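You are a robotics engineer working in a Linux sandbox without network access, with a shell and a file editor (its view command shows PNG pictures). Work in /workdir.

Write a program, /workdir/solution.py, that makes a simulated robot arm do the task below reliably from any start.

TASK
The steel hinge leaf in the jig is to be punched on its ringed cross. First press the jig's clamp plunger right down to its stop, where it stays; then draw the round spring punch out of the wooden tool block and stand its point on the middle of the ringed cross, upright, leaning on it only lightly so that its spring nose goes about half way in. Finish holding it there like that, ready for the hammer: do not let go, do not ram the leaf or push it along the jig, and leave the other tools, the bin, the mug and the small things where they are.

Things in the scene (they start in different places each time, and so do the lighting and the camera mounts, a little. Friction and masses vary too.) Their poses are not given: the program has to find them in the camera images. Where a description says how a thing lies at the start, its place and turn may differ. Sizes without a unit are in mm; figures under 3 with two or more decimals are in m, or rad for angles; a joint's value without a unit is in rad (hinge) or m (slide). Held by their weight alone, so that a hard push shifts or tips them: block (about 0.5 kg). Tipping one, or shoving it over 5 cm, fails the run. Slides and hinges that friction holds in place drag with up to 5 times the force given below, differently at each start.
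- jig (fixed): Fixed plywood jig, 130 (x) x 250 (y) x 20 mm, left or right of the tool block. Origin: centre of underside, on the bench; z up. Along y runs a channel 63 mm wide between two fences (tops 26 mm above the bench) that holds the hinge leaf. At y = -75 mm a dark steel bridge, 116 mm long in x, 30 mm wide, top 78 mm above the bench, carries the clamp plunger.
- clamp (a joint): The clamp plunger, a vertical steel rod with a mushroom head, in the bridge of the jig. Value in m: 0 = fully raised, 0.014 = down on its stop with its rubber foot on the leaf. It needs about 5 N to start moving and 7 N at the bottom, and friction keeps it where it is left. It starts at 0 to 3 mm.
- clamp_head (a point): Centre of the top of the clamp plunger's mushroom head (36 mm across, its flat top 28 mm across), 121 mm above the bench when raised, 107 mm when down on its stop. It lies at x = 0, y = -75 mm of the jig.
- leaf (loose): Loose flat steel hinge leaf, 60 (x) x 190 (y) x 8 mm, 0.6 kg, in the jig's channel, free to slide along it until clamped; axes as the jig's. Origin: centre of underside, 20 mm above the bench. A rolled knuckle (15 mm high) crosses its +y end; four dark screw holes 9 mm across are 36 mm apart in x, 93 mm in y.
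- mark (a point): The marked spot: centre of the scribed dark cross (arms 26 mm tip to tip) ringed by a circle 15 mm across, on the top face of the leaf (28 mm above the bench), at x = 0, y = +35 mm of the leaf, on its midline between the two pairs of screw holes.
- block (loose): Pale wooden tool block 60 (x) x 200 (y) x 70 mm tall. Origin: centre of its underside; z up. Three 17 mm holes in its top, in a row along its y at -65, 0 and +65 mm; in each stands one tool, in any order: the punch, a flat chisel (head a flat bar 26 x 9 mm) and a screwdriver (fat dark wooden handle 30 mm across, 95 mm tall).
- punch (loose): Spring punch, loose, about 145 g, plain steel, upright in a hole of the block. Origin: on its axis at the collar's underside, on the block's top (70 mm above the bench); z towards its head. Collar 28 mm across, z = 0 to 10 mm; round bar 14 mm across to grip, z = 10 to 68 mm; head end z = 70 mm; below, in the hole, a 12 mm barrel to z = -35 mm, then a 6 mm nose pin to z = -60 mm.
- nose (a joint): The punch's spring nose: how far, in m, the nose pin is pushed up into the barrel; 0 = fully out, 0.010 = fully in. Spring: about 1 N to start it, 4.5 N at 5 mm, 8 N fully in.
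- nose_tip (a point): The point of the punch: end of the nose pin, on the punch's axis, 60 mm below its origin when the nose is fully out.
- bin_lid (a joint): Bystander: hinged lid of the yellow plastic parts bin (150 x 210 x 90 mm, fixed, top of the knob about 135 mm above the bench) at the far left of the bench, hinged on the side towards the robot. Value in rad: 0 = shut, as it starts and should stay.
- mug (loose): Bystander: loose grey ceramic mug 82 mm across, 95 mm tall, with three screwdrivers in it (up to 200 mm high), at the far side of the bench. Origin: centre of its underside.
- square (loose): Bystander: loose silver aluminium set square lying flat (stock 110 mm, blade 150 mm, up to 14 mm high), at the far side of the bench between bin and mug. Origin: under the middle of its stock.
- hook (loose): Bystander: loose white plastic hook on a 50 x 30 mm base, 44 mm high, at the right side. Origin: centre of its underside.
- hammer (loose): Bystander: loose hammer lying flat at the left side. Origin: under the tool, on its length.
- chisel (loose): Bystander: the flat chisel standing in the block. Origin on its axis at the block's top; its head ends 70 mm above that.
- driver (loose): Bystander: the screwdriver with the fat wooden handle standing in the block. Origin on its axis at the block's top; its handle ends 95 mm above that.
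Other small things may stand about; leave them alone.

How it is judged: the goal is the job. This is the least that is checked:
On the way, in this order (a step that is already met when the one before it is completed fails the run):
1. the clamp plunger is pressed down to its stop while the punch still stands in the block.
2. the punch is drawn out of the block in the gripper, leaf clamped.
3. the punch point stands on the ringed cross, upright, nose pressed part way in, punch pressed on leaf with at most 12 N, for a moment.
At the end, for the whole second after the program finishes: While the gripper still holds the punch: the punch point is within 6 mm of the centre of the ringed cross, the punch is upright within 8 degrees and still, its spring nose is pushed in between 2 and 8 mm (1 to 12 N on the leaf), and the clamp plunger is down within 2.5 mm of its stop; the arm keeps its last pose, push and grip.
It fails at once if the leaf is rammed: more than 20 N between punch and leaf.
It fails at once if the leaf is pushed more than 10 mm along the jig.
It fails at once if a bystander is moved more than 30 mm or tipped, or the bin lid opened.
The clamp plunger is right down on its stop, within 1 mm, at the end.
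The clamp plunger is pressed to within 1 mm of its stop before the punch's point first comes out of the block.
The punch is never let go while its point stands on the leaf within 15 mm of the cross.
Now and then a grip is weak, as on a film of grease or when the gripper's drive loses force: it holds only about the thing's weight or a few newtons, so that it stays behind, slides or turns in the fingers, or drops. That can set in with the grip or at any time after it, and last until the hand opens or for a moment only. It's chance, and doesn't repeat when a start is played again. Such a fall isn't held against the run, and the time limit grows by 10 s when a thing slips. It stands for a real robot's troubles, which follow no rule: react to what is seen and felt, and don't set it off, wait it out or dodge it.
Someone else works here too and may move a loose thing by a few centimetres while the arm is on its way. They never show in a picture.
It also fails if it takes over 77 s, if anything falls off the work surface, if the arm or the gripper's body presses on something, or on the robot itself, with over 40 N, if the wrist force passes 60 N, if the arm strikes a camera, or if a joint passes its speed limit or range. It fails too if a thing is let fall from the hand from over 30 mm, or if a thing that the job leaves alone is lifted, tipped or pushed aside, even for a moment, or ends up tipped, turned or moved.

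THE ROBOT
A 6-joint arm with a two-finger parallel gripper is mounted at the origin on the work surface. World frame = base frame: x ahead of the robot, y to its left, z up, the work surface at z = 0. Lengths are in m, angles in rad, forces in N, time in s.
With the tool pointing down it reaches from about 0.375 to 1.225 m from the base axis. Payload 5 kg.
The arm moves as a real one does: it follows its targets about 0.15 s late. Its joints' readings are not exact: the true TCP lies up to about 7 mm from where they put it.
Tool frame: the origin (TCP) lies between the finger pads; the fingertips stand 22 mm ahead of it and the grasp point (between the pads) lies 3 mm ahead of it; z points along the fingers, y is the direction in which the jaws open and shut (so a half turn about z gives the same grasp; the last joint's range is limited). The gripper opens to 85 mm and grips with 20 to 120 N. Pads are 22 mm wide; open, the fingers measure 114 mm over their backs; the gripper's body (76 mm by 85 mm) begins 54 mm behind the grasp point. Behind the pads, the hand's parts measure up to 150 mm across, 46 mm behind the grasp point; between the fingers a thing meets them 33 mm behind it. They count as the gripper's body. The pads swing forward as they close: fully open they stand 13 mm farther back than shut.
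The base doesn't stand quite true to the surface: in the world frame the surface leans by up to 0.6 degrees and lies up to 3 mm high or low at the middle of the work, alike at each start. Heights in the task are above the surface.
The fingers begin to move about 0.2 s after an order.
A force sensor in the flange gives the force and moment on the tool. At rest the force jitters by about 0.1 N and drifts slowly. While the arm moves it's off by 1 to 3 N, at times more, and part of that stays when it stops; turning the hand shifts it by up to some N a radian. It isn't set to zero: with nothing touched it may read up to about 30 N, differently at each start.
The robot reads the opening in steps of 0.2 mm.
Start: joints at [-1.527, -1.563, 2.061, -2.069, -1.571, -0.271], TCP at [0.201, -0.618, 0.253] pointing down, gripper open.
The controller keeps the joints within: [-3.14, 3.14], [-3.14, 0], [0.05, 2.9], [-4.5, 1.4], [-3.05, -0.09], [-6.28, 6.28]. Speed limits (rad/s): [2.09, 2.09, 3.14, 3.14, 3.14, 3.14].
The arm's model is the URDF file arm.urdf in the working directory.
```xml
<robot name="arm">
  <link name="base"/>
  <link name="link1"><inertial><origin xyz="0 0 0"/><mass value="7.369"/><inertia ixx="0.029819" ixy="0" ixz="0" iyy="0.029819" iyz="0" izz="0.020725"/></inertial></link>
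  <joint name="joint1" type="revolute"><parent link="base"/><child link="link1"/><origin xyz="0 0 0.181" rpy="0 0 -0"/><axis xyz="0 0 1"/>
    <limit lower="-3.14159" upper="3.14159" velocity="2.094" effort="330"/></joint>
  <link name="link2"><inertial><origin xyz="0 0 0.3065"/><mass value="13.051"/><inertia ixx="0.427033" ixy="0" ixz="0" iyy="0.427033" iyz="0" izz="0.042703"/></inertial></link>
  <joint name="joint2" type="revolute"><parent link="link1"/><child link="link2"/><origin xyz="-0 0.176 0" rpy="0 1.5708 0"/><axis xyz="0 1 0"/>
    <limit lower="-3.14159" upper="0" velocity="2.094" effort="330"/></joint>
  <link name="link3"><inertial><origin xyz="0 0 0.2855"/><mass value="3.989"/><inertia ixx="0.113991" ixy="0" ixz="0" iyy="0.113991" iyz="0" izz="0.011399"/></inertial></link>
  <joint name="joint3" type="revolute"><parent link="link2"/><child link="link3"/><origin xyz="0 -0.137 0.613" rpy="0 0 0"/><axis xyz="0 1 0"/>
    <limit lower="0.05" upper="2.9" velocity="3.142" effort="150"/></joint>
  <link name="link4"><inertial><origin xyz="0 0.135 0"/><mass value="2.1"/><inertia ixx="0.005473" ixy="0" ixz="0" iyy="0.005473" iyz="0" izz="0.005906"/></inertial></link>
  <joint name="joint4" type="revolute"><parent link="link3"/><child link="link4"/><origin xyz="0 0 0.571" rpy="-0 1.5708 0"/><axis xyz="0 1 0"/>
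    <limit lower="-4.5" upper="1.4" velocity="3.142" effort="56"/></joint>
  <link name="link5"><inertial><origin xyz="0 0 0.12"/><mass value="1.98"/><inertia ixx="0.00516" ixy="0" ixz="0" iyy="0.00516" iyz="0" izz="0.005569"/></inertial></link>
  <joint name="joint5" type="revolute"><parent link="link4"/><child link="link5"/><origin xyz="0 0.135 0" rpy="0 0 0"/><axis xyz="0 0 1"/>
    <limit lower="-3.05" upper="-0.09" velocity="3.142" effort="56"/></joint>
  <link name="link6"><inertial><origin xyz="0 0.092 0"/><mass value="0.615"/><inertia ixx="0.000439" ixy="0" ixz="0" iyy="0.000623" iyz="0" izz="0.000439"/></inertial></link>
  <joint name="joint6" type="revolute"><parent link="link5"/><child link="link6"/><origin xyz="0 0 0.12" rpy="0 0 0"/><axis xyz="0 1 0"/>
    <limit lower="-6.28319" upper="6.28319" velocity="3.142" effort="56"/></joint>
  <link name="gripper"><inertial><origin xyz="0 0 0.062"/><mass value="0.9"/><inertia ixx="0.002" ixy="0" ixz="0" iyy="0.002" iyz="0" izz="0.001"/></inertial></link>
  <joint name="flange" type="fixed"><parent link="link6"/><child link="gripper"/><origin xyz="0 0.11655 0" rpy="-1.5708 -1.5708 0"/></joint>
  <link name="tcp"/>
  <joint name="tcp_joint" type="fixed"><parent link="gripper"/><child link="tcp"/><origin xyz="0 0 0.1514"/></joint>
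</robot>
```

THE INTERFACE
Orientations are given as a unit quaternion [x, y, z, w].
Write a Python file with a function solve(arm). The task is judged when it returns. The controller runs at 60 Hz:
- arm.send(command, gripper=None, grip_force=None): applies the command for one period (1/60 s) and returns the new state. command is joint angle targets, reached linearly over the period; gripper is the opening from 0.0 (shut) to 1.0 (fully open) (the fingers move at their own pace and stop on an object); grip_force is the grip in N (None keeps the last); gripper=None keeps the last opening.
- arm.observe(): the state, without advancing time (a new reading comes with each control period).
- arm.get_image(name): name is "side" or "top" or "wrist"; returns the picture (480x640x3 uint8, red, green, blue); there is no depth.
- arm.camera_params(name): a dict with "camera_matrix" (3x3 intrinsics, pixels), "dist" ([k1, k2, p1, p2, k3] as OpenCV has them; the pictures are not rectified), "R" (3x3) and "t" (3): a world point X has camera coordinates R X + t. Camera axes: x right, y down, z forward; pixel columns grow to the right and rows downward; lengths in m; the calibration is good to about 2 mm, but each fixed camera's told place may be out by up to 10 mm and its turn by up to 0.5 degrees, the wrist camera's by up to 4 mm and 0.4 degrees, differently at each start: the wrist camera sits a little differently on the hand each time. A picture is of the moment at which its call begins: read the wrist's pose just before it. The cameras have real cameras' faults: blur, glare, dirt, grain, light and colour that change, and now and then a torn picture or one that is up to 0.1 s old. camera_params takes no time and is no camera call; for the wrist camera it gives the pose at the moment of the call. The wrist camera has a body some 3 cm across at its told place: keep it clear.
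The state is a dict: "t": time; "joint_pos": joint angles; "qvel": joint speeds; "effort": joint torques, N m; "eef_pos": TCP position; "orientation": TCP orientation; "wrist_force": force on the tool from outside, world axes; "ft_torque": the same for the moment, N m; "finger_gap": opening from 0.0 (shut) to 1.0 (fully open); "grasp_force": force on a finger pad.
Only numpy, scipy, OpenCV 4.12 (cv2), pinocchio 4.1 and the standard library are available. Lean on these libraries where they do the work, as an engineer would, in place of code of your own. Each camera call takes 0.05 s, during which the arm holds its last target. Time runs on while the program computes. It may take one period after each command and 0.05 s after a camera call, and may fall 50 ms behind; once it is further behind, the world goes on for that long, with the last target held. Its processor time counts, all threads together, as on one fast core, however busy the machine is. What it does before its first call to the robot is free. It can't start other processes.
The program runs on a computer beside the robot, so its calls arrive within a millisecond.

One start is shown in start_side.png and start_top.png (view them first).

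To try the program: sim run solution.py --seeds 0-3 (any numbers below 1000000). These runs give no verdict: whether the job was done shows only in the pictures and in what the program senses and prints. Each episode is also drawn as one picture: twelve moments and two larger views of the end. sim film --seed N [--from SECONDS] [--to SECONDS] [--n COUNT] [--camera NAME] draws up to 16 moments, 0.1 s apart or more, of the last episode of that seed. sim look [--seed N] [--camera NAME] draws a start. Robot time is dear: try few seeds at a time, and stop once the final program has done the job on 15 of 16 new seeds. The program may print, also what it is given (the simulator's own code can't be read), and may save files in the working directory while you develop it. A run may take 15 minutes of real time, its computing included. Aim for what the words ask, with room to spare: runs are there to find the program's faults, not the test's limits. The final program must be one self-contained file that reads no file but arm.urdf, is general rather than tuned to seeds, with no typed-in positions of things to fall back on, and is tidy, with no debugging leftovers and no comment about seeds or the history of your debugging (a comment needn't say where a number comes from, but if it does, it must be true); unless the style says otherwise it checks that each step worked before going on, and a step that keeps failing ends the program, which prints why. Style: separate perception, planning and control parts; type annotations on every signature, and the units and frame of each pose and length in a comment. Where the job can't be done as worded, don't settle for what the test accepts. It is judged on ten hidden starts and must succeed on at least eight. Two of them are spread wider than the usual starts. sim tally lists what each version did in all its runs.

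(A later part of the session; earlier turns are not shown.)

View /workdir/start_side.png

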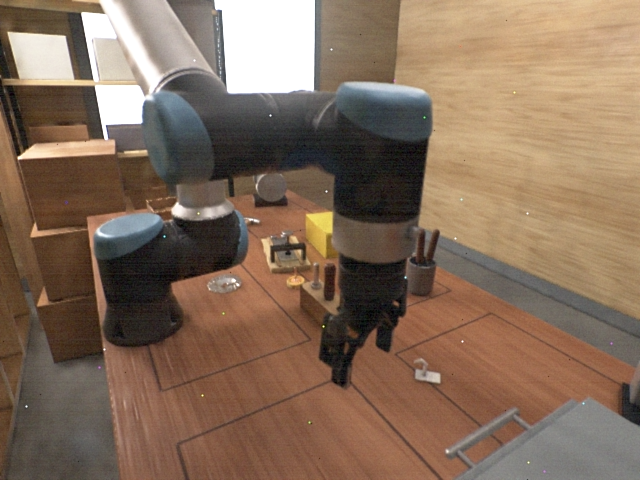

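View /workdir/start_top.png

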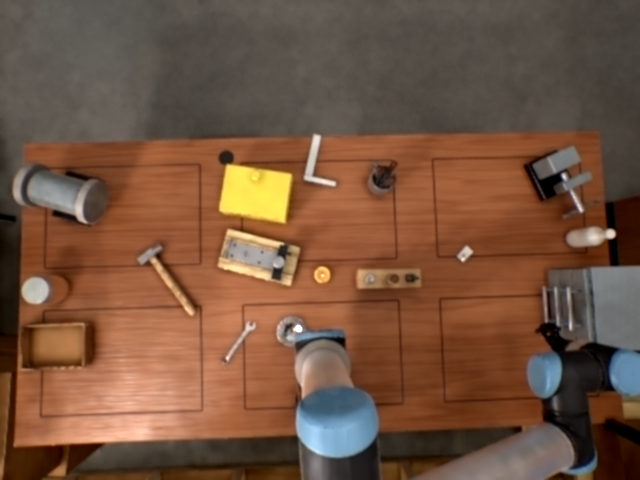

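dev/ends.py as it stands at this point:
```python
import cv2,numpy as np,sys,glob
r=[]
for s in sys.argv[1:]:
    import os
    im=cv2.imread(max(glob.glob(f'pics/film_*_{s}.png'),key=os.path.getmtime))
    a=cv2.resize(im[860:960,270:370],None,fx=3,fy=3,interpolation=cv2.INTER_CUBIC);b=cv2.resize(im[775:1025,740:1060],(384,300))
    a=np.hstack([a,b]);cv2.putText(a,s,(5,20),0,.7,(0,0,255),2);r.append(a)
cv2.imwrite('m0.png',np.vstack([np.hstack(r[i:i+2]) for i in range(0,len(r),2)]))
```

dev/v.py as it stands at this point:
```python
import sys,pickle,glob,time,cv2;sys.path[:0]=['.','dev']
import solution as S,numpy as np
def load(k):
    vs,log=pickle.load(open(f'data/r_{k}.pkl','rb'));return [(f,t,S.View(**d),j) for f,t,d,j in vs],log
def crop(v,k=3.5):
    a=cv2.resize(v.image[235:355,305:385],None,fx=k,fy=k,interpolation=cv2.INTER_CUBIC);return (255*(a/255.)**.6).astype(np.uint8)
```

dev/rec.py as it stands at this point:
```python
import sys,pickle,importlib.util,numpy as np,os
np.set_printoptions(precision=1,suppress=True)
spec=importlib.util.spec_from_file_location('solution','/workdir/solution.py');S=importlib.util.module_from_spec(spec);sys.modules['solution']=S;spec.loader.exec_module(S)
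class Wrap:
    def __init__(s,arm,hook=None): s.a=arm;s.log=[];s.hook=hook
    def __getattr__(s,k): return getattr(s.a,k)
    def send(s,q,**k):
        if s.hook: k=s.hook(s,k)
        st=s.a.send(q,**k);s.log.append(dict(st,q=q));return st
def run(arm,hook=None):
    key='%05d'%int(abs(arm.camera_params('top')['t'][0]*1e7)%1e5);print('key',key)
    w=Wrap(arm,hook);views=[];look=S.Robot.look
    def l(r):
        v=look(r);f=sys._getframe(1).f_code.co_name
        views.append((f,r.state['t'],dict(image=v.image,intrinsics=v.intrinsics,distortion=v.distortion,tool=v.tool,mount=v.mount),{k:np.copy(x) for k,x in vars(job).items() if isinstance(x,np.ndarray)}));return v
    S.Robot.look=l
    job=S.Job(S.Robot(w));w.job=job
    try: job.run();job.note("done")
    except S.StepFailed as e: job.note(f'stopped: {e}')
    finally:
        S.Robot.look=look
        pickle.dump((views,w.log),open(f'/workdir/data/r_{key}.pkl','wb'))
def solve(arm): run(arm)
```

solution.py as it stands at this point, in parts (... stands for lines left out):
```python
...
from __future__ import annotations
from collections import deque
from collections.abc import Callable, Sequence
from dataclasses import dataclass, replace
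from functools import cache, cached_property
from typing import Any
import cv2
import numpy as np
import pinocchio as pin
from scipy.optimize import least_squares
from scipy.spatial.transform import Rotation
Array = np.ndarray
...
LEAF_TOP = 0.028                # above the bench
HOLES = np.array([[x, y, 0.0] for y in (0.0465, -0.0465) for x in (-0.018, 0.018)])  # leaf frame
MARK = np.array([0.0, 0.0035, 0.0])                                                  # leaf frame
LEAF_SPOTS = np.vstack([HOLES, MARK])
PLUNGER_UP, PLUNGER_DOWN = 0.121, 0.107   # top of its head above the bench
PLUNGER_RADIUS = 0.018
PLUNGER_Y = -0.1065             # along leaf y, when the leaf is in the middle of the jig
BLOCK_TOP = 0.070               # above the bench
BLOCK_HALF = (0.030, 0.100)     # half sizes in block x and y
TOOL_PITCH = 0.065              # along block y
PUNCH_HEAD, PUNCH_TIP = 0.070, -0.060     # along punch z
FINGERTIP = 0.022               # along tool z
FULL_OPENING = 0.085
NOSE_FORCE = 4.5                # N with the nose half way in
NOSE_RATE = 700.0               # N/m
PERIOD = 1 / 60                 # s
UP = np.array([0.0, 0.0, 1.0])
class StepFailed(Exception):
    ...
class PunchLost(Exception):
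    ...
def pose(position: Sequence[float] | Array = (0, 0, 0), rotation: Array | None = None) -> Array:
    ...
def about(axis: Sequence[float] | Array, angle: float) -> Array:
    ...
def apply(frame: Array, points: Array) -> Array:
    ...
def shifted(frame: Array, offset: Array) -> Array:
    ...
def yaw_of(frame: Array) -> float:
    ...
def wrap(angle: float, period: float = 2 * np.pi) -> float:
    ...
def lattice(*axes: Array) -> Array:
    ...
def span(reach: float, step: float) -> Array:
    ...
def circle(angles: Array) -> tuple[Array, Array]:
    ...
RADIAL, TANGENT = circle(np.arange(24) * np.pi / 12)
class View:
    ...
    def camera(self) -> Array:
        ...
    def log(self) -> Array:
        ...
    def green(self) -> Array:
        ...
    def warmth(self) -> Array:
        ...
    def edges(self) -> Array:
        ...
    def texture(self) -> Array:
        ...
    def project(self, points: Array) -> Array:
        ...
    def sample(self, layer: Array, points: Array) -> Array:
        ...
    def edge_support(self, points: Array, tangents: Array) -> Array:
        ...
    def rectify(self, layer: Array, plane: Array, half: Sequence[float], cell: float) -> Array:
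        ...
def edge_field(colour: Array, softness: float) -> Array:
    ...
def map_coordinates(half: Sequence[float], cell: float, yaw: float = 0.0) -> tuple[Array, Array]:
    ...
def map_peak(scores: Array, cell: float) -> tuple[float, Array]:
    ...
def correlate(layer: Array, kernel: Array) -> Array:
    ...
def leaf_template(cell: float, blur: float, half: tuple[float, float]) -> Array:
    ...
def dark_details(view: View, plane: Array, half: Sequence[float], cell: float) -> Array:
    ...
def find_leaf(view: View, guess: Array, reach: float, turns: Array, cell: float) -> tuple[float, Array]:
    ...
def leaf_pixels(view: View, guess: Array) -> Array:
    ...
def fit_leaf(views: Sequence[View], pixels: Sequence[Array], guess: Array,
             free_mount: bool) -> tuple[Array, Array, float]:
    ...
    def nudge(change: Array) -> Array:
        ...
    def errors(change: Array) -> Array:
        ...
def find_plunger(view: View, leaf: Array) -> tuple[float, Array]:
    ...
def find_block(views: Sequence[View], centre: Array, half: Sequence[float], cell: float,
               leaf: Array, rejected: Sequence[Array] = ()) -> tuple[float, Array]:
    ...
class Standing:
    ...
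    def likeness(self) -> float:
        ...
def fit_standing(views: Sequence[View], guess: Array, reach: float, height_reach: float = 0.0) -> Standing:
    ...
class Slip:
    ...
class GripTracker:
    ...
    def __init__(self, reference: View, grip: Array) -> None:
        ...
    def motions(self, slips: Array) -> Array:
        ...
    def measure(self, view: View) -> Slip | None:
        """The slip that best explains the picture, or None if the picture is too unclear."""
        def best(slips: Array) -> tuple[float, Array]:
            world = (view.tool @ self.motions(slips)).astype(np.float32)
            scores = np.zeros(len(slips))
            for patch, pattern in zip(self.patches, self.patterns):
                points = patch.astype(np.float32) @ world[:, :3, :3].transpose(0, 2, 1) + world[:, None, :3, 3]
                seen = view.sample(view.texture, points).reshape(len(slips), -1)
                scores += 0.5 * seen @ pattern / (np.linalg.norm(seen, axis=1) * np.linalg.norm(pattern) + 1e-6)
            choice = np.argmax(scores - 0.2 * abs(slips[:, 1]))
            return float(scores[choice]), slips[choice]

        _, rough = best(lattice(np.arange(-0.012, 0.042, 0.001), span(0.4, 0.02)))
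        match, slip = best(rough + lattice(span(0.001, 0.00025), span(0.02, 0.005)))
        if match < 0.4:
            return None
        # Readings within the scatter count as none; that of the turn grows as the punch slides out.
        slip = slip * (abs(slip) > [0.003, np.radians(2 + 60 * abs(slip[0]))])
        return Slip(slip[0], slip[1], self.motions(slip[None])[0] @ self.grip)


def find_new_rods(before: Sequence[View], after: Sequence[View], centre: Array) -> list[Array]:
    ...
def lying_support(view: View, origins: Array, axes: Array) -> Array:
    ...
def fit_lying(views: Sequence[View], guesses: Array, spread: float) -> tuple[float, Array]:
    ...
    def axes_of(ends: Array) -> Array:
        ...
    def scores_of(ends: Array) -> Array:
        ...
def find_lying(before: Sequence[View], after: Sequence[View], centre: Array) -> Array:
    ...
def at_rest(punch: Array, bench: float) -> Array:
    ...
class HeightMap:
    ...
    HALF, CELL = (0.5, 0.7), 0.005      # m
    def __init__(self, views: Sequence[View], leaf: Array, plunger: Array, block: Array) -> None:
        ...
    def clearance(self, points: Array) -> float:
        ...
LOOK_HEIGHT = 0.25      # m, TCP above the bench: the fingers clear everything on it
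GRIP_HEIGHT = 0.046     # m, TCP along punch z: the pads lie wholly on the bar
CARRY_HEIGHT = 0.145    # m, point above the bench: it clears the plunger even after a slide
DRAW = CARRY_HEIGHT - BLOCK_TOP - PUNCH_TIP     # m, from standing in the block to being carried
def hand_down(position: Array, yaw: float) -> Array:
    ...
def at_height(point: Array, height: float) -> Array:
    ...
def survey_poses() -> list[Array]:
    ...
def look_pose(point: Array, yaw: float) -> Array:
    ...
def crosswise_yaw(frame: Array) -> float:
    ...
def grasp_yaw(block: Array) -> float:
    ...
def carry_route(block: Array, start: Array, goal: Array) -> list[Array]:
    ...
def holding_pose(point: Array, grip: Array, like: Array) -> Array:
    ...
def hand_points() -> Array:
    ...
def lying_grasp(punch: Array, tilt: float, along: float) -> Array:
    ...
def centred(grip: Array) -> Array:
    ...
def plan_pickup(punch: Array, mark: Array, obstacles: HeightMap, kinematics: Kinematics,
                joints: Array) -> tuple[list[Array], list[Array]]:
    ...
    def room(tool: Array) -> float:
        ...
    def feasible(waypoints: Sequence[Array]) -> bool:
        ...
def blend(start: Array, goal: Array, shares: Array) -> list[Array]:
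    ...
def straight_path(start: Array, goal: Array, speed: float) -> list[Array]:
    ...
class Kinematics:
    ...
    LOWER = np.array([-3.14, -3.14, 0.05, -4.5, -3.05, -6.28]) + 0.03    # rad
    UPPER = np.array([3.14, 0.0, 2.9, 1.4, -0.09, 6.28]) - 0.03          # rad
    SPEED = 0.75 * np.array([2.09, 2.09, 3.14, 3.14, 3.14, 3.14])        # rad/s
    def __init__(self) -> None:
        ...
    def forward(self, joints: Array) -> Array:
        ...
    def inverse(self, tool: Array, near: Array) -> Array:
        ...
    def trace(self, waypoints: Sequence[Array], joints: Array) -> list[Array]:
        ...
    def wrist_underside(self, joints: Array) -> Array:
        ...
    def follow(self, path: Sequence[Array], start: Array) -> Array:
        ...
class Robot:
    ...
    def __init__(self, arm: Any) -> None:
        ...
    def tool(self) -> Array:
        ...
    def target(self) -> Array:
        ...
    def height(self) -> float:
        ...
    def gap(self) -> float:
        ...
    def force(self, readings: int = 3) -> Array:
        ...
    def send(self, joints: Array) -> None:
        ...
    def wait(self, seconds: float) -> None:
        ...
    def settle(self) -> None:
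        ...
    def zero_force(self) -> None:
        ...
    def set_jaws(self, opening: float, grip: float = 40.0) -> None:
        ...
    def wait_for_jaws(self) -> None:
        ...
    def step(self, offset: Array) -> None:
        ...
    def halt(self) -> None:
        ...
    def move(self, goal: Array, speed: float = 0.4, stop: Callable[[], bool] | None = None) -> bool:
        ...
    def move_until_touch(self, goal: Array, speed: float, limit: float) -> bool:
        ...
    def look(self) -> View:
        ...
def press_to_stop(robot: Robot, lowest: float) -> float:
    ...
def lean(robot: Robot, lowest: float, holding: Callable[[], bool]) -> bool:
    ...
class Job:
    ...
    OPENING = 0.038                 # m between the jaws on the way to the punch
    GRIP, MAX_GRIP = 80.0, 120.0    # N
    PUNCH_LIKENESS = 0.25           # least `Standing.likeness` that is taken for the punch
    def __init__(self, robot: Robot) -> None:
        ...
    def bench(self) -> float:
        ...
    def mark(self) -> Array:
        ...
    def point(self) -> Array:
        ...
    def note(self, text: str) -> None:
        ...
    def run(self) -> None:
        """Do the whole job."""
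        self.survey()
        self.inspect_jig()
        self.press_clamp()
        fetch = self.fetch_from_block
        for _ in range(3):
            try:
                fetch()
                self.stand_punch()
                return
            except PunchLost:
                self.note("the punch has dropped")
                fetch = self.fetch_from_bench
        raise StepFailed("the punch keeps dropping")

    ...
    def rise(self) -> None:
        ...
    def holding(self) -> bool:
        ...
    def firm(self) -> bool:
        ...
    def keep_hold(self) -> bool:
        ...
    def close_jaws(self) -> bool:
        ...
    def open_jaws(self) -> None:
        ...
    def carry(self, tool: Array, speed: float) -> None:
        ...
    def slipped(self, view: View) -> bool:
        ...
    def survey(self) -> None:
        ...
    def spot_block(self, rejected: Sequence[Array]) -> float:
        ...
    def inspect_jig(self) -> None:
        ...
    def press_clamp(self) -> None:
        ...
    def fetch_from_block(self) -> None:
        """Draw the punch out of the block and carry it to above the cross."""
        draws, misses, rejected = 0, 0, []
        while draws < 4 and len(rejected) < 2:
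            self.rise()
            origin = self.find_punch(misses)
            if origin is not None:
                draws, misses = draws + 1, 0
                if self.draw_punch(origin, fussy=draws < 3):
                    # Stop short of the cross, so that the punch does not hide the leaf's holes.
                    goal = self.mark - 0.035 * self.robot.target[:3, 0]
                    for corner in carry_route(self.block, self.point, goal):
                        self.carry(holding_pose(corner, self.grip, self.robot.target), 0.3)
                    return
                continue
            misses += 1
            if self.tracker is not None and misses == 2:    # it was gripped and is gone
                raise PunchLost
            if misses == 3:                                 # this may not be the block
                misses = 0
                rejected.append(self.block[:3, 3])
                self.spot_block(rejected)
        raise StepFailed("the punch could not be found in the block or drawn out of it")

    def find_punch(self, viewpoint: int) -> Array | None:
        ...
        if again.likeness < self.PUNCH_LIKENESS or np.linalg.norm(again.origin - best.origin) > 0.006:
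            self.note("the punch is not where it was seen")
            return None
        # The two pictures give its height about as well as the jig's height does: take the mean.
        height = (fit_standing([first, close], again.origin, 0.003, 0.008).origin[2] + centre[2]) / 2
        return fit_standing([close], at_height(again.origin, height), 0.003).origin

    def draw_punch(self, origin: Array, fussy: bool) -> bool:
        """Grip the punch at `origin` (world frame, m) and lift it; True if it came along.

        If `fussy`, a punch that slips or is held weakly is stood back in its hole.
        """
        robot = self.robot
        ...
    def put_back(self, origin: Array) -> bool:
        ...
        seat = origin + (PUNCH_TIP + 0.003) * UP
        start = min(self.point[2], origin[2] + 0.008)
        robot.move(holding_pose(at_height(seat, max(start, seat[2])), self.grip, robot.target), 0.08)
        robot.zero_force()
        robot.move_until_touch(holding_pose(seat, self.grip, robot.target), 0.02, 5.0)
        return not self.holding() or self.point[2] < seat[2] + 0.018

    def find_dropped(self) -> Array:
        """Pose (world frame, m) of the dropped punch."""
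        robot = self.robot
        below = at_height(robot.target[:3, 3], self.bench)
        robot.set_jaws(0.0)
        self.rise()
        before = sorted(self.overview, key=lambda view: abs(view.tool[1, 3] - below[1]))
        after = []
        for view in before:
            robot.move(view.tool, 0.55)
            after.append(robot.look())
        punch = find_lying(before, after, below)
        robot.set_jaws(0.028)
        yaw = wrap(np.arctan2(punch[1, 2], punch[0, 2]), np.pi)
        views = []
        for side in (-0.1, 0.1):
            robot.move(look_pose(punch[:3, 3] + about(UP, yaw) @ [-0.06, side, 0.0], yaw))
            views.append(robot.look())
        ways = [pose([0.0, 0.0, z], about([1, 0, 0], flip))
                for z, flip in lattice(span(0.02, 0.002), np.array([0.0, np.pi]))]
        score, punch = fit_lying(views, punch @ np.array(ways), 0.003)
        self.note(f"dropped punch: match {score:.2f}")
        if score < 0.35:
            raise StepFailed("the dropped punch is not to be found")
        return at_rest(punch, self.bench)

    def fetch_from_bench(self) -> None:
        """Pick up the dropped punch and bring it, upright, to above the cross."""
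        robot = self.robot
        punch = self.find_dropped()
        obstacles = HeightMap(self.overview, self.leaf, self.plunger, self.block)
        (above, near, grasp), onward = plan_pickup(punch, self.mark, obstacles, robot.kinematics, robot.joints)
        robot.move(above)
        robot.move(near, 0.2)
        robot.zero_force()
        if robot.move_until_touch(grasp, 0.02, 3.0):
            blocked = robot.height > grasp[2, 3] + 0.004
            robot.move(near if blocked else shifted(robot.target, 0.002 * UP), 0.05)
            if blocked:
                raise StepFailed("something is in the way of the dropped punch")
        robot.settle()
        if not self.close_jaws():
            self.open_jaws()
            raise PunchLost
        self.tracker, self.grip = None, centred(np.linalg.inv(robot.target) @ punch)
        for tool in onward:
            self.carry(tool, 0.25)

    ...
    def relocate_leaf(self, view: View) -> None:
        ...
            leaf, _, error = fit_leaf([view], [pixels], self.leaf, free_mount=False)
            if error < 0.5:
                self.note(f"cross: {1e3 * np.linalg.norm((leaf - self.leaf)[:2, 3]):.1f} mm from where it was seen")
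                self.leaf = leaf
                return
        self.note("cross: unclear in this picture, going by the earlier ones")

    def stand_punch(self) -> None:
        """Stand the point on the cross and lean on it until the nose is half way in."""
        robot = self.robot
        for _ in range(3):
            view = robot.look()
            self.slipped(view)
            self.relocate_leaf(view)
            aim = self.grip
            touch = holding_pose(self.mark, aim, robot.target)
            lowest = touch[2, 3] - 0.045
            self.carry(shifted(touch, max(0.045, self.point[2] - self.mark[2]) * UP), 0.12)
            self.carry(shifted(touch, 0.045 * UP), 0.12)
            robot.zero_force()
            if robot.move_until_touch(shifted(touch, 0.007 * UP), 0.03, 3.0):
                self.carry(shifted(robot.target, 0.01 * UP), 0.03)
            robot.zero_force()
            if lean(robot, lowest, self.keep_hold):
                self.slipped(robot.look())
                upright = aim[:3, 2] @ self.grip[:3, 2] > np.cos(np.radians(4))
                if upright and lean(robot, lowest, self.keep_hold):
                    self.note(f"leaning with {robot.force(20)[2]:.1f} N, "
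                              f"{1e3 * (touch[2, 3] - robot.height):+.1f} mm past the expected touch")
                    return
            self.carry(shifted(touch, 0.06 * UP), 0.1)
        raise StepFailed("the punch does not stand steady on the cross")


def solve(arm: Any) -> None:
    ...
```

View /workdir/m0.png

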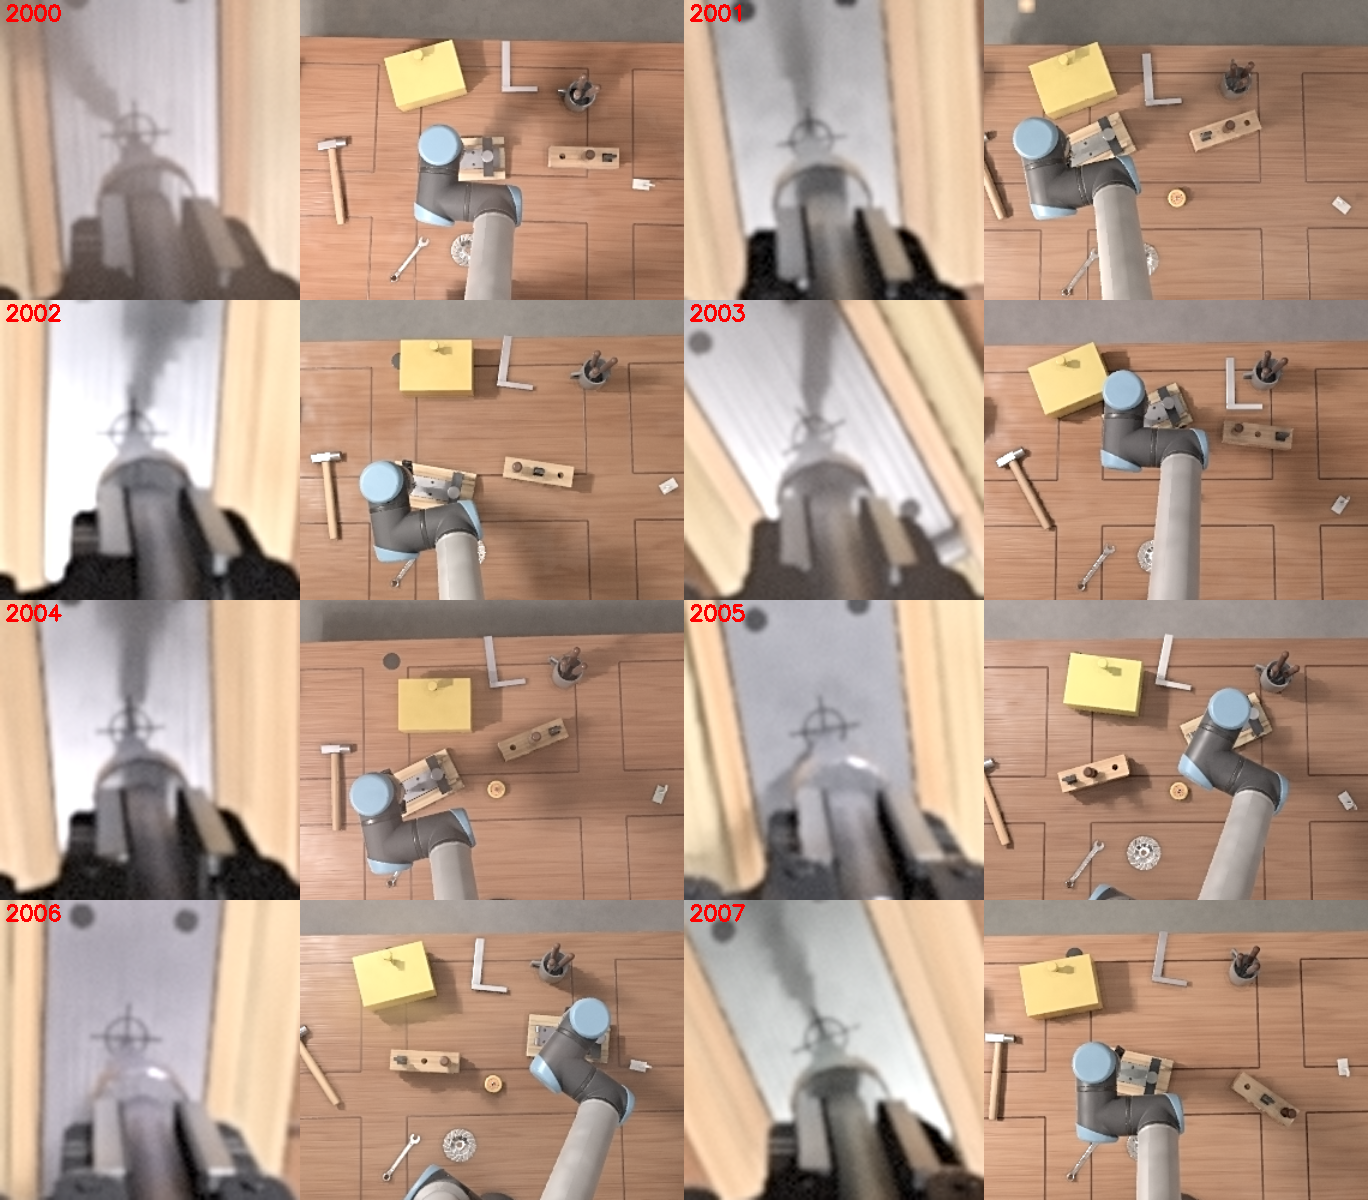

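```bash
cd /workdir; sim run solution.py --seeds 2008-2015 | grep -vE "printed|survey|jig:|drawn," | cut -c1-170; python dev/ends.py $(seq 2008 2015); sim tally solution.py
```

View /workdir/m0.png

```text
seed 2008: ran (38.9 s, 1.25 s of it while the program computed)
  peaks (forces smoothed over 0.04 s; joint_speed as a share of its limit): {'wrist_N': 19.27, 'joint_speed': 0.58}
     15.0 s  clamp: travelled 12.4 mm, stopped by 16 N, +0.7 mm from the expected height
     17.6 s  block match 0.91, tools' likeness to the punch 0.05, 0.33, -0.09
     26.8 s  punch drawn
     30.1 s  cross: 0.2 mm from where it was seen
     37.6 s  leaning with 4.2 N, +7.2 mm past the expected touch
     37.6 s  done: the punch stands on the cross
seed 2009: ran (39.71 s, 1.24 s of it while the program computed)
  peaks (forces smoothed over 0.04 s; joint_speed as a share of its limit): {'wrist_N': 18.01, 'joint_speed': 0.58}
     14.8 s  clamp: travelled 11.5 mm, stopped by 15 N, +2.0 mm from the expected height
     17.5 s  block match 1.14, tools' likeness to the punch 0.11, 0.55, -0.07
     23.9 s  the grip feels weak: gripping anew
     28.3 s  punch drawn
     31.2 s  cross: 0.3 mm from where it was seen
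     38.4 s  leaning with 4.5 N, +4.8 mm past the expected touch
     38.4 s  done: the punch stands on the cross
seed 2010: ran (37.58 s, 1.32 s of it while the program computed)
  peaks (forces smoothed over 0.04 s; joint_speed as a share of its limit): {'wrist_N': 18.17, 'joint_speed': 0.66}
     14.8 s  clamp: travelled 12.4 mm, stopped by 15 N, +2.7 mm from the expected height
     17.6 s  block match 1.02, tools' likeness to the punch 0.52, -0.09, 0.17
     27.0 s  punch drawn
     29.6 s  cross: 0.4 mm from where it was seen
     36.3 s  leaning with 4.6 N, +2.4 mm past the expected touch
     36.3 s  done: the punch stands on the cross
seed 2011: ran (40.11 s, 1.38 s of it while the program computed)
  peaks (forces smoothed over 0.04 s; joint_speed as a share of its limit): {'wrist_N': 20.2, 'joint_speed': 0.58}
     15.0 s  clamp: travelled 12.9 mm, stopped by 15 N, +2.0 mm from the expected height
     17.6 s  block match 1.12, tools' likeness to the punch -0.16, 0.53, -0.03
     23.9 s  the grip feels weak: gripping anew
     28.3 s  punch drawn
     31.5 s  cross: 0.8 mm from where it was seen
     38.8 s  leaning with 4.4 N, +7.1 mm past the expected touch
     38.8 s  done: the punch stands on the cross
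seed 2012: ran (39.2 s, 1.42 s of it while the program computed)
  peaks (forces smoothed over 0.04 s; joint_speed as a share of its limit): {'wrist_N': 19.05, 'joint_speed': 0.67}
     15.2 s  clamp: travelled 12.5 mm, stopped by 16 N, +0.5 mm from the expected height
     18.2 s  block match 1.14, tools' likeness to the punch -0.21, 0.36, -0.08
     27.7 s  punch drawn
     31.1 s  cross: 0.3 mm from where it was seen
     37.9 s  leaning with 4.5 N, +3.9 mm past the expected touch
     37.9 s  done: the punch stands on the cross
seed 2013: ran (38.59 s, 1.34 s of it while the program computed)
  peaks (forces smoothed over 0.04 s; joint_speed as a share of its limit): {'wrist_N': 18.54, 'joint_speed': 0.58}
     14.7 s  clamp: travelled 11.4 mm, stopped by 15 N, +2.5 mm from the expected height
     17.3 s  block match 1.04, tools' likeness to the punch -0.21, 0.54, 0.14
     26.6 s  punch drawn
     29.9 s  cross: 0.8 mm from where it was seen
     37.3 s  leaning with 4.4 N, +6.6 mm past the expected touch
     37.3 s  done: the punch stands on the cross
seed 2014: ran (38.97 s, 1.48 s of it while the program computed)
  peaks (forces smoothed over 0.04 s; joint_speed as a share of its limit): {'wrist_N': 17.91, 'joint_speed': 0.68}
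     14.8 s  clamp: travelled 12.8 mm, stopped by 15 N, +5.3 mm from the expected height
     17.6 s  block match 1.04, tools' likeness to the punch -0.01, 0.10, 0.45
     27.0 s  punch drawn
     30.5 s  the punch has slid -0 mm and turned -2 deg
     30.5 s  cross: 0.3 mm from where it was seen
     37.0 s  the punch has slid -0 mm and turned -3 deg
     37.7 s  leaning with 4.5 N, +4.6 mm past the expected touch
     37.7 s  done: the punch stands on the cross
seed 2015: ran (39.38 s, 1.38 s of it while the program computed)
  peaks (forces smoothed over 0.04 s; joint_speed as a share of its limit): {'wrist_N': 18.61, 'joint_speed': 0.58}
     15.3 s  clamp: travelled 12.9 mm, stopped by 15 N, +0.5 mm from the expected height
     17.7 s  block match 0.97, tools' likeness to the punch 0.03, -0.16, 0.41
     24.1 s  the grip feels weak: gripping anew
     28.4 s  punch drawn
     31.4 s  cross: 0.4 mm from where it was seen
     38.1 s  leaning with 4.4 N, +2.9 mm past the expected touch
     38.1 s  done: the punch stands on the cross
8 run
versions 1-2: 8 runs
version 3, dev/p2.py: 6 runs, on seeds 0-5; peak wrist force 2 N, highest fall 0 mm, largest shift of a thing to be left alone 0 mm
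version 4, dev/p3.py: 3 runs, on seeds 0-2; peak wrist force 60 N, highest fall 0 mm, largest shift of a thing to be left alone 0 mm
version 5, dev/p4.py: 3 runs, on seeds 3-5; peak wrist force 20 N, highest fall 0 mm, largest shift of a thing to be left alone 0 mm
version 6, dev/rec.py: 12 runs, on seeds 12-23; peak wrist force 20 N, highest fall 0 mm, largest shift of a thing to be left alone 0 mm
version 7, dev/drop.py: 6 runs, on seeds 24-29; peak wrist force 20 N, highest fall 105 mm, largest shift of a thing to be left alone 12 mm
version 8, dev/drop.py: 12 runs, on seeds 30-35; peak wrist force 21 N, highest fall 111 mm, largest shift of a thing to be left alone 2 mm
version 9, dev/rec.py: 6 runs, on seeds 100,107,115-116,119,123; peak wrist force 20 N, highest fall 0 mm, largest shift of a thing to be left alone 0 mm
version 10, dev/injC.py: 2 runs, on seeds 43-44; peak wrist force 17 N, highest fall 16 mm, largest shift of a thing to be left alone 0 mm
version 11, dev/injA.py: 1 runs, on seeds 40; peak wrist force 19 N, highest fall 0 mm, largest shift of a thing to be left alone 0 mm
version 12, dev/injB.py: 2 runs, on seeds 41-42; peak wrist force 19 N, highest fall 9 mm, largest shift of a thing to be left alone 0 mm
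version 13, dev/drop.py: 6 runs, on seeds 50-55; peak wrist force 19 N, highest fall 124 mm, largest shift of a thing to be left alone 1 mm
version 14, solution.py as it stands: 16 runs, on seeds 2000-2015; peak wrist force 21 N, highest fall 0 mm, largest shift of a thing to be left alone 0 mm
```

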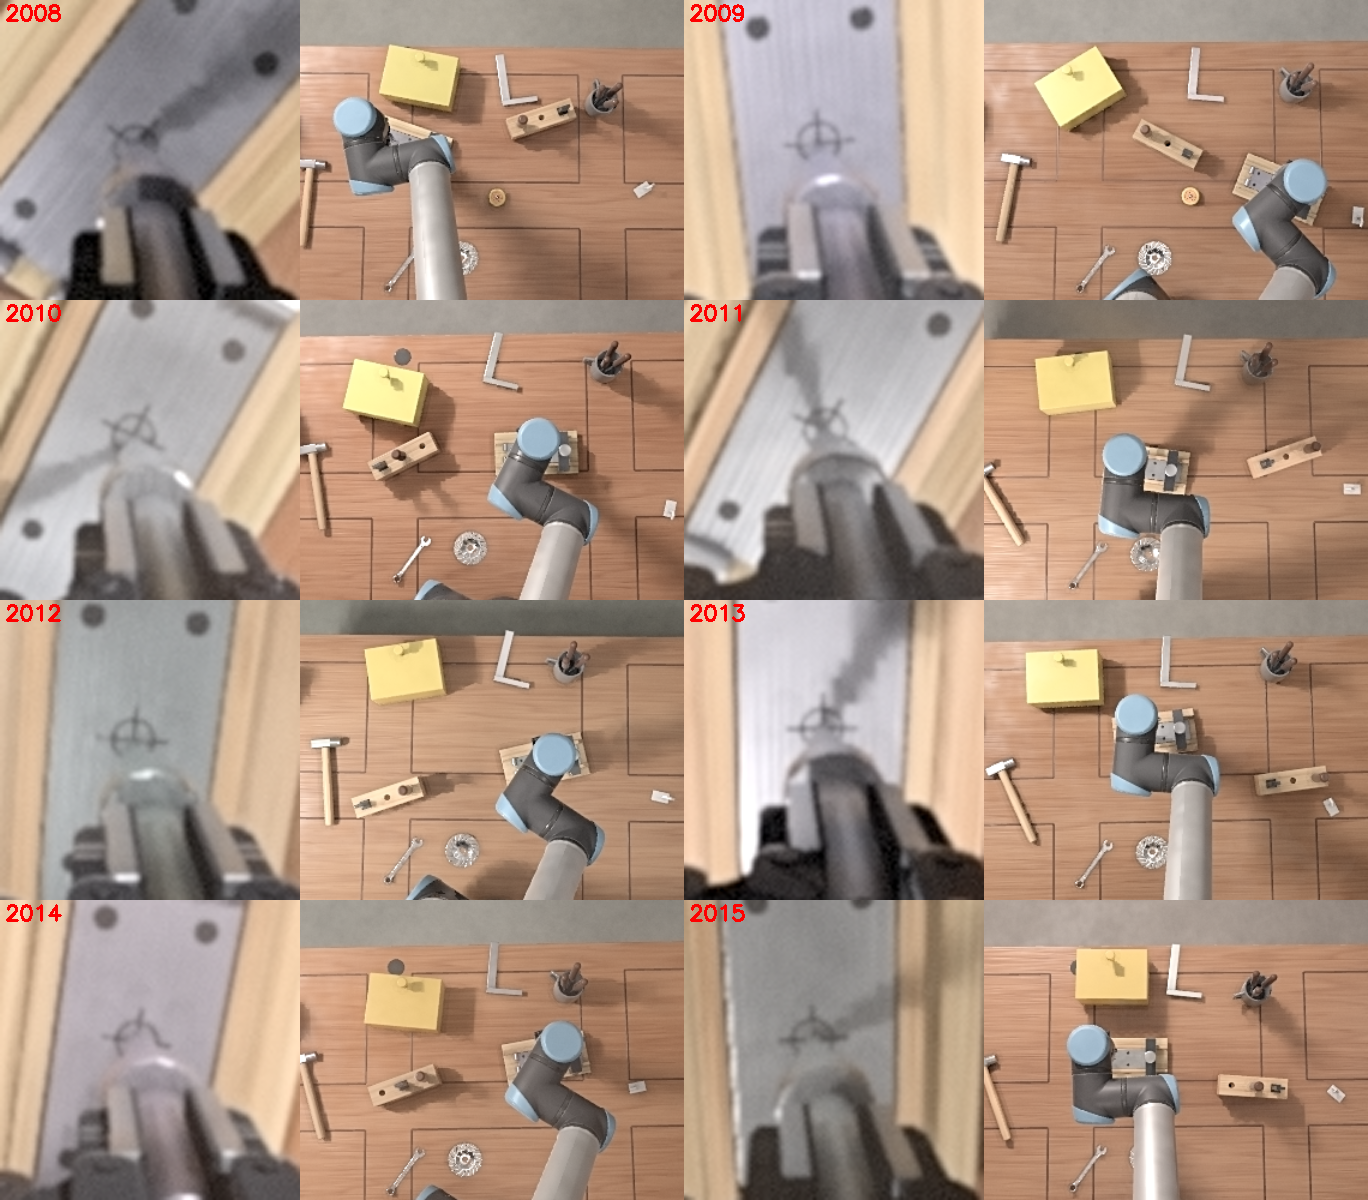

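```bash
cd /workdir; python -c "
import sys;sys.path.insert(0,'dev')
from v import *
src=open('solution.py').read().replace('        if match < 0.4:','        LOG.append((match,*(slip*[1e3,57.3])))\n        if match < 0.4:');import types;M=types.ModuleType('m');sys.modules['m']=M;M.LOG=[];exec(src,M.__dict__)
H=[];E=[]
for f in sorted(glob.glob('data/r_*')):
    k=f[7:12];vs,log=load(k);names=[x[0] for x in vs]
    if k in('73149','92138','55582','41238','65944','62360','30315') or 'find_dropped' in names or names.count('stand_punch')!=2: continue
    d=[x for x in vs if x[0]=='draw_punch'];ref=[x for x in d if x[2].tool[2,3]<.135][-1];g=d[-1][3]['grip']
    tr=M.GripTracker(ref[2],g)
    tr.measure(vs[-2][2]);H.append(M.LOG[-1]);tr.measure(vs[-1][2]);E.append(M.LOG[-1])
np.set_printoptions(precision=1,suppress=True,linewidth=200)
print('hover',np.sort(np.array(H)[:,2]));print('end',np.sort(np.array(E)[:,2]))
"
python - <<'E'
s=open('/workdir/solution.py').read()
def rep(a,b):
    global s
    assert a in s,a
    s=s.replace(a,b,1)
rep("""        # Readings within the scatter count as none; that of the turn grows as the punch slides out.
        slip = slip * (abs(slip) > [0.003, np.radians(2 + 60 * abs(slip[0]))])
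""","""        # Changing reflections on the collar fake small slips, so small readings count as none.
        slip = slip * (abs(slip) > [0.003, np.radians(4)])
""")
rep("> np.cos(np.radians(4))","> np.cos(np.radians(5))")
rep("self.carry(shifted(touch, 0.06 * UP), 0.1)","self.carry(shifted(touch, (CARRY_HEIGHT - LEAF_TOP) * UP), 0.12)")
open('/workdir/solution.py','w').write(s)
E
sim run solution.py --seeds 3000-3007 | grep -vE "printed|survey|jig:|drawn|cross: " | cut -c1-170; python dev/ends.py $(seq 3000 3007)
```

View /workdir/m0.png

```text
seed 3000: ran (37.96 s, 1.21 s of it while the program computed)
  peaks (forces smoothed over 0.04 s; joint_speed as a share of its limit): {'wrist_N': 20.55, 'joint_speed': 0.58}
     14.5 s  clamp: travelled 11.5 mm, stopped by 16 N, +3.3 mm from the expected height
     16.9 s  block match 0.96, tools' likeness to the punch 0.01, 0.48, -0.15
     36.7 s  leaning with 4.3 N, +6.7 mm past the expected touch
     36.7 s  done: the punch stands on the cross
seed 3001: ran (39.83 s, 1.34 s of it while the program computed)
  peaks (forces smoothed over 0.04 s; joint_speed as a share of its limit): {'wrist_N': 19.31, 'joint_speed': 0.58}
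     15.7 s  clamp: travelled 13.5 mm, stopped by 15 N, -0.8 mm from the expected height
     18.0 s  block match 1.07, tools' likeness to the punch 0.53, 0.14, -0.29
     38.5 s  leaning with 4.3 N, +8.7 mm past the expected touch
     38.5 s  done: the punch stands on the cross
seed 3002: ran (39.28 s, 1.25 s of it while the program computed)
  peaks (forces smoothed over 0.04 s; joint_speed as a share of its limit): {'wrist_N': 19.7, 'joint_speed': 0.58}
     14.8 s  clamp: travelled 11.1 mm, stopped by 14 N, +0.4 mm from the expected height
     17.3 s  block match 1.13, tools' likeness to the punch 0.49, 0.10, -0.33
     38.0 s  leaning with 4.2 N, +9.6 mm past the expected touch
     38.0 s  done: the punch stands on the cross
seed 3003: ran (56.35 s, 1.65 s of it while the program computed)
  peaks (forces smoothed over 0.04 s; joint_speed as a share of its limit): {'wrist_N': 19.12, 'joint_speed': 0.62}
     15.1 s  clamp: travelled 12.0 mm, stopped by 15 N, +2.2 mm from the expected height
     17.9 s  block match 1.02, tools' likeness to the punch 0.50, 0.06, -0.20
     25.8 s  the grip has gone weak: squeezing harder
     27.3 s  the punch has slid 5 mm and turned -0 deg
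     27.3 s  the punch is not held well
     35.8 s  block match 1.05, tools' likeness to the punch 0.50, 0.08, -0.21
     55.0 s  leaning with 4.5 N, +4.0 mm past the expected touch
     55.0 s  done: the punch stands on the cross
seed 3004: ran (37.9 s, 1.52 s of it while the program computed)
  peaks (forces smoothed over 0.04 s; joint_speed as a share of its limit): {'wrist_N': 16.34, 'joint_speed': 0.58}
     15.5 s  clamp: travelled 13.9 mm, stopped by 14 N, +2.3 mm from the expected height
     18.2 s  block match 1.14, tools' likeness to the punch 0.53, 0.13, -0.22
     36.6 s  leaning with 4.4 N, +3.4 mm past the expected touch
     36.6 s  done: the punch stands on the cross
seed 3005: ran (41.05 s, 1.52 s of it while the program computed)
  peaks (forces smoothed over 0.04 s; joint_speed as a share of its limit): {'wrist_N': 20.52, 'joint_speed': 0.58}
     15.3 s  clamp: travelled 11.1 mm, stopped by 16 N, -0.6 mm from the expected height
     17.8 s  block match 1.03, tools' likeness to the punch 0.44, 0.02, -0.36
     24.2 s  the grip feels weak: gripping anew
     39.8 s  leaning with 4.5 N, +8.0 mm past the expected touch
     39.8 s  done: the punch stands on the cross
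seed 3006: ran (39.09 s, 1.24 s of it while the program computed)
  peaks (forces smoothed over 0.04 s; joint_speed as a share of its limit): {'wrist_N': 19.57, 'joint_speed': 0.58}
     14.9 s  clamp: travelled 11.5 mm, stopped by 14 N, +0.5 mm from the expected height
     17.4 s  block match 1.07, tools' likeness to the punch 0.50, 0.04, -0.12
     37.8 s  leaning with 4.7 N, +7.9 mm past the expected touch
     37.8 s  done: the punch stands on the cross
seed 3007: ran (49.83 s, 1.61 s of it while the program computed)
  peaks (forces smoothed over 0.04 s; joint_speed as a share of its limit): {'wrist_N': 18.89, 'joint_speed': 0.58}
     15.5 s  clamp: travelled 14.1 mm, stopped by 15 N, +0.9 mm from the expected height
     17.8 s  block match 0.94, tools' likeness to the punch 0.20, 0.46, 0.12
     23.3 s  the punch is not midway between the fingers
     26.2 s  block match 0.97, tools' likeness to the punch 0.22, 0.46, 0.14
     31.7 s  the punch is not midway between the fingers
     34.6 s  block match 0.98, tools' likeness to the punch 0.21, 0.46, 0.15
     40.1 s  the punch is not midway between the fingers
     42.9 s  block match 0.98, tools' likeness to the punch 0.22, 0.46, 0.15
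     48.5 s  the punch is not midway between the fingers
8 run
Traceback (most recent call last):
  File "<string>", line 9, in <module>
    d=[x for x in vs if x[0]=='draw_punch'];ref=[x for x in d if x[2].tool[2,3]<.135][-1];g=d[-1][3]['grip']
                                                ~~~~~~~~~~~~~~~~~~~~~~~~~~~~~~~~~~~~~^^^^
IndexError: list index out of range
```

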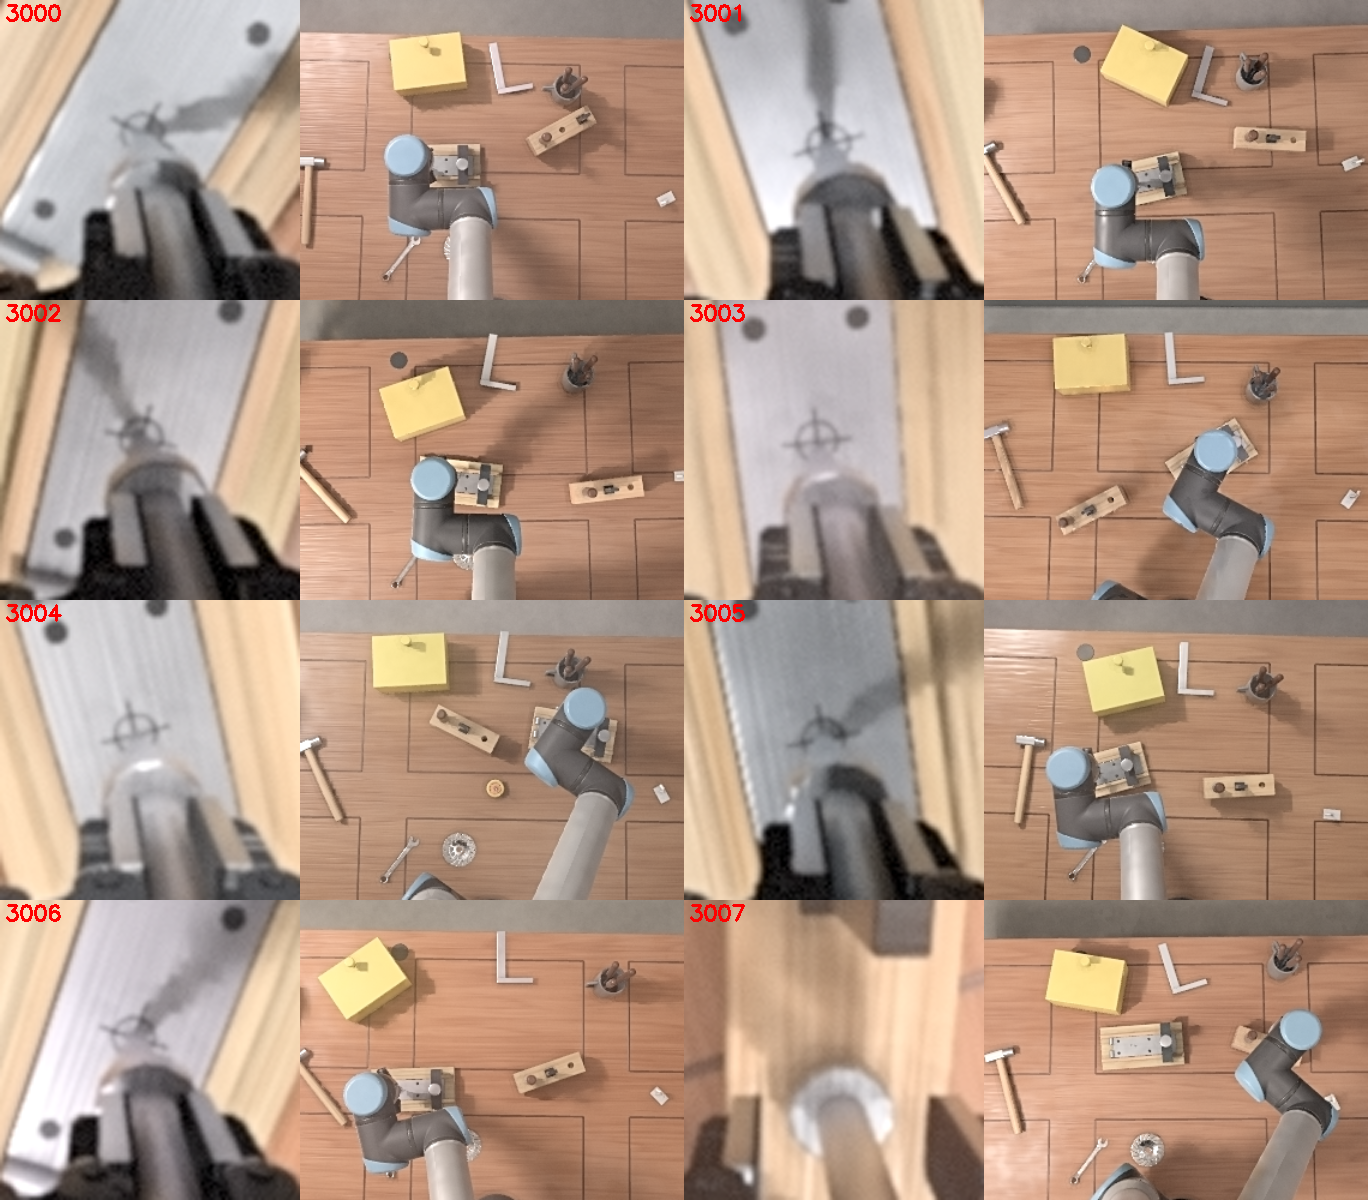

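```bash
cd /workdir; sim run dev/rec.py --seeds 3007 | grep -E "key|stopped|done" | tee o.txt; K=$(awk '/key/{print $2}' o.txt); python -c "
import sys;sys.path.insert(0,'dev')
from v import *
np.set_printoptions(precision=1,suppress=True,linewidth=200)
vs,log=load('$K');r=[]
for x in vs:
    if x[0]=='draw_punch':
        v=x[2];o=v.tool[:3,3]-[0,0,S.GRIP_HEIGHT]
        for hr in(0,.008):
            b=S.fit_standing([v],o,.008,hr);print(round(b.roundness,2),round(b.shine,2),v.tool[:3,:3].T@(b.origin-o)*1e3)
        a=crop(v,5)
        for rr,z in((.013,.0095),(.006,.07)):
            for q in v.project(o+z*S.UP+rr*S.RADIAL): cv2.circle(a,tuple(((q-[305,235]+.5)*5).astype(int).tolist()),1,(0,255,0),-1)
        r+=[a,cv2.cvtColor(cv2.resize(np.clip(v.warmth[235:355,305:385]*300+50,0,255).astype(np.uint8),None,fx=5,fy=5),cv2.COLOR_GRAY2RGB)]
print(vs[-1][2].mount[:3,3]*1e3,vs[0][2].mount[:3,3]*1e3)
cv2.imwrite('m0.png',np.hstack(r[:4])[...,::-1])
src=open('solution.py').read().replace('        if match < 0.4:','        LOG.append((match,*(slip*[1e3,57.3])))\n        if match < 0.4:');import types;M=types.ModuleType('m');sys.modules['m']=M;M.LOG=[];exec(src,M.__dict__)
H=[];E=[]
for f in sorted(glob.glob('data/r_*')):
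    k=f[7:12];vs,log=load(k);names=[x[0] for x in vs]
    if k in('73149','92138','55582','41238','65944','62360','30315') or 'find_dropped' in names or names.count('stand_punch')!=2: continue
    d=[x for x in vs if x[0] in('draw_punch','close_on')];ref=[x for x in d if x[2].tool[2,3]<.135][-1];g=d[-1][3]['grip']
    tr=M.GripTracker(ref[2],g)
    tr.measure(vs[-2][2]);H.append(M.LOG[-1]);tr.measure(vs[-1][2]);E.append(M.LOG[-1])
print('hover',np.sort(np.array(H)[:,2]));print('end',np.sort(np.array(E)[:,2]))
"
```

View /workdir/m0.png

```text
    key 08507
     15.4 s  clamp: travelled 14.1 mm, stopped by 14 N, +0.9 mm from the expected height
     48.6 s  stopped: the punch could not be found in the block or drawn out of it
0.31 -0.28 [4.7 0.  0. ]
0.32 -0.27 [ 7.6 -0.9 -5. ]
0.31 -0.33 [ 4.7  0.  -0. ]
0.31 -0.33 [ 8.1 -1.  -5. ]
0.3 -0.3 [4.7 0.  0. ]
0.31 -0.3 [ 7.6 -0.9 -5. ]
0.3 -0.3 [ 5.2 -0.1  0. ]
0.31 -0.3 [ 8.1 -1.  -5. ]
[  65.1  -15.6 -119.2] [  66.5  -15.  -120.1]
hover [-1.7 -1.1 -0.9 -0.9 -0.9 -0.9 -0.9 -0.9 -0.6 -0.6 -0.6 -0.6 -0.3 -0.3 -0.3  0.   0.   0.   0.   0. ]
end [-2.  -1.4 -1.4 -0.9 -0.9 -0.9 -0.9 -0.9 -0.6 -0.6 -0.3  0.   0.   0.   0.   0.   0.   0.   0.3  0.6]
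```

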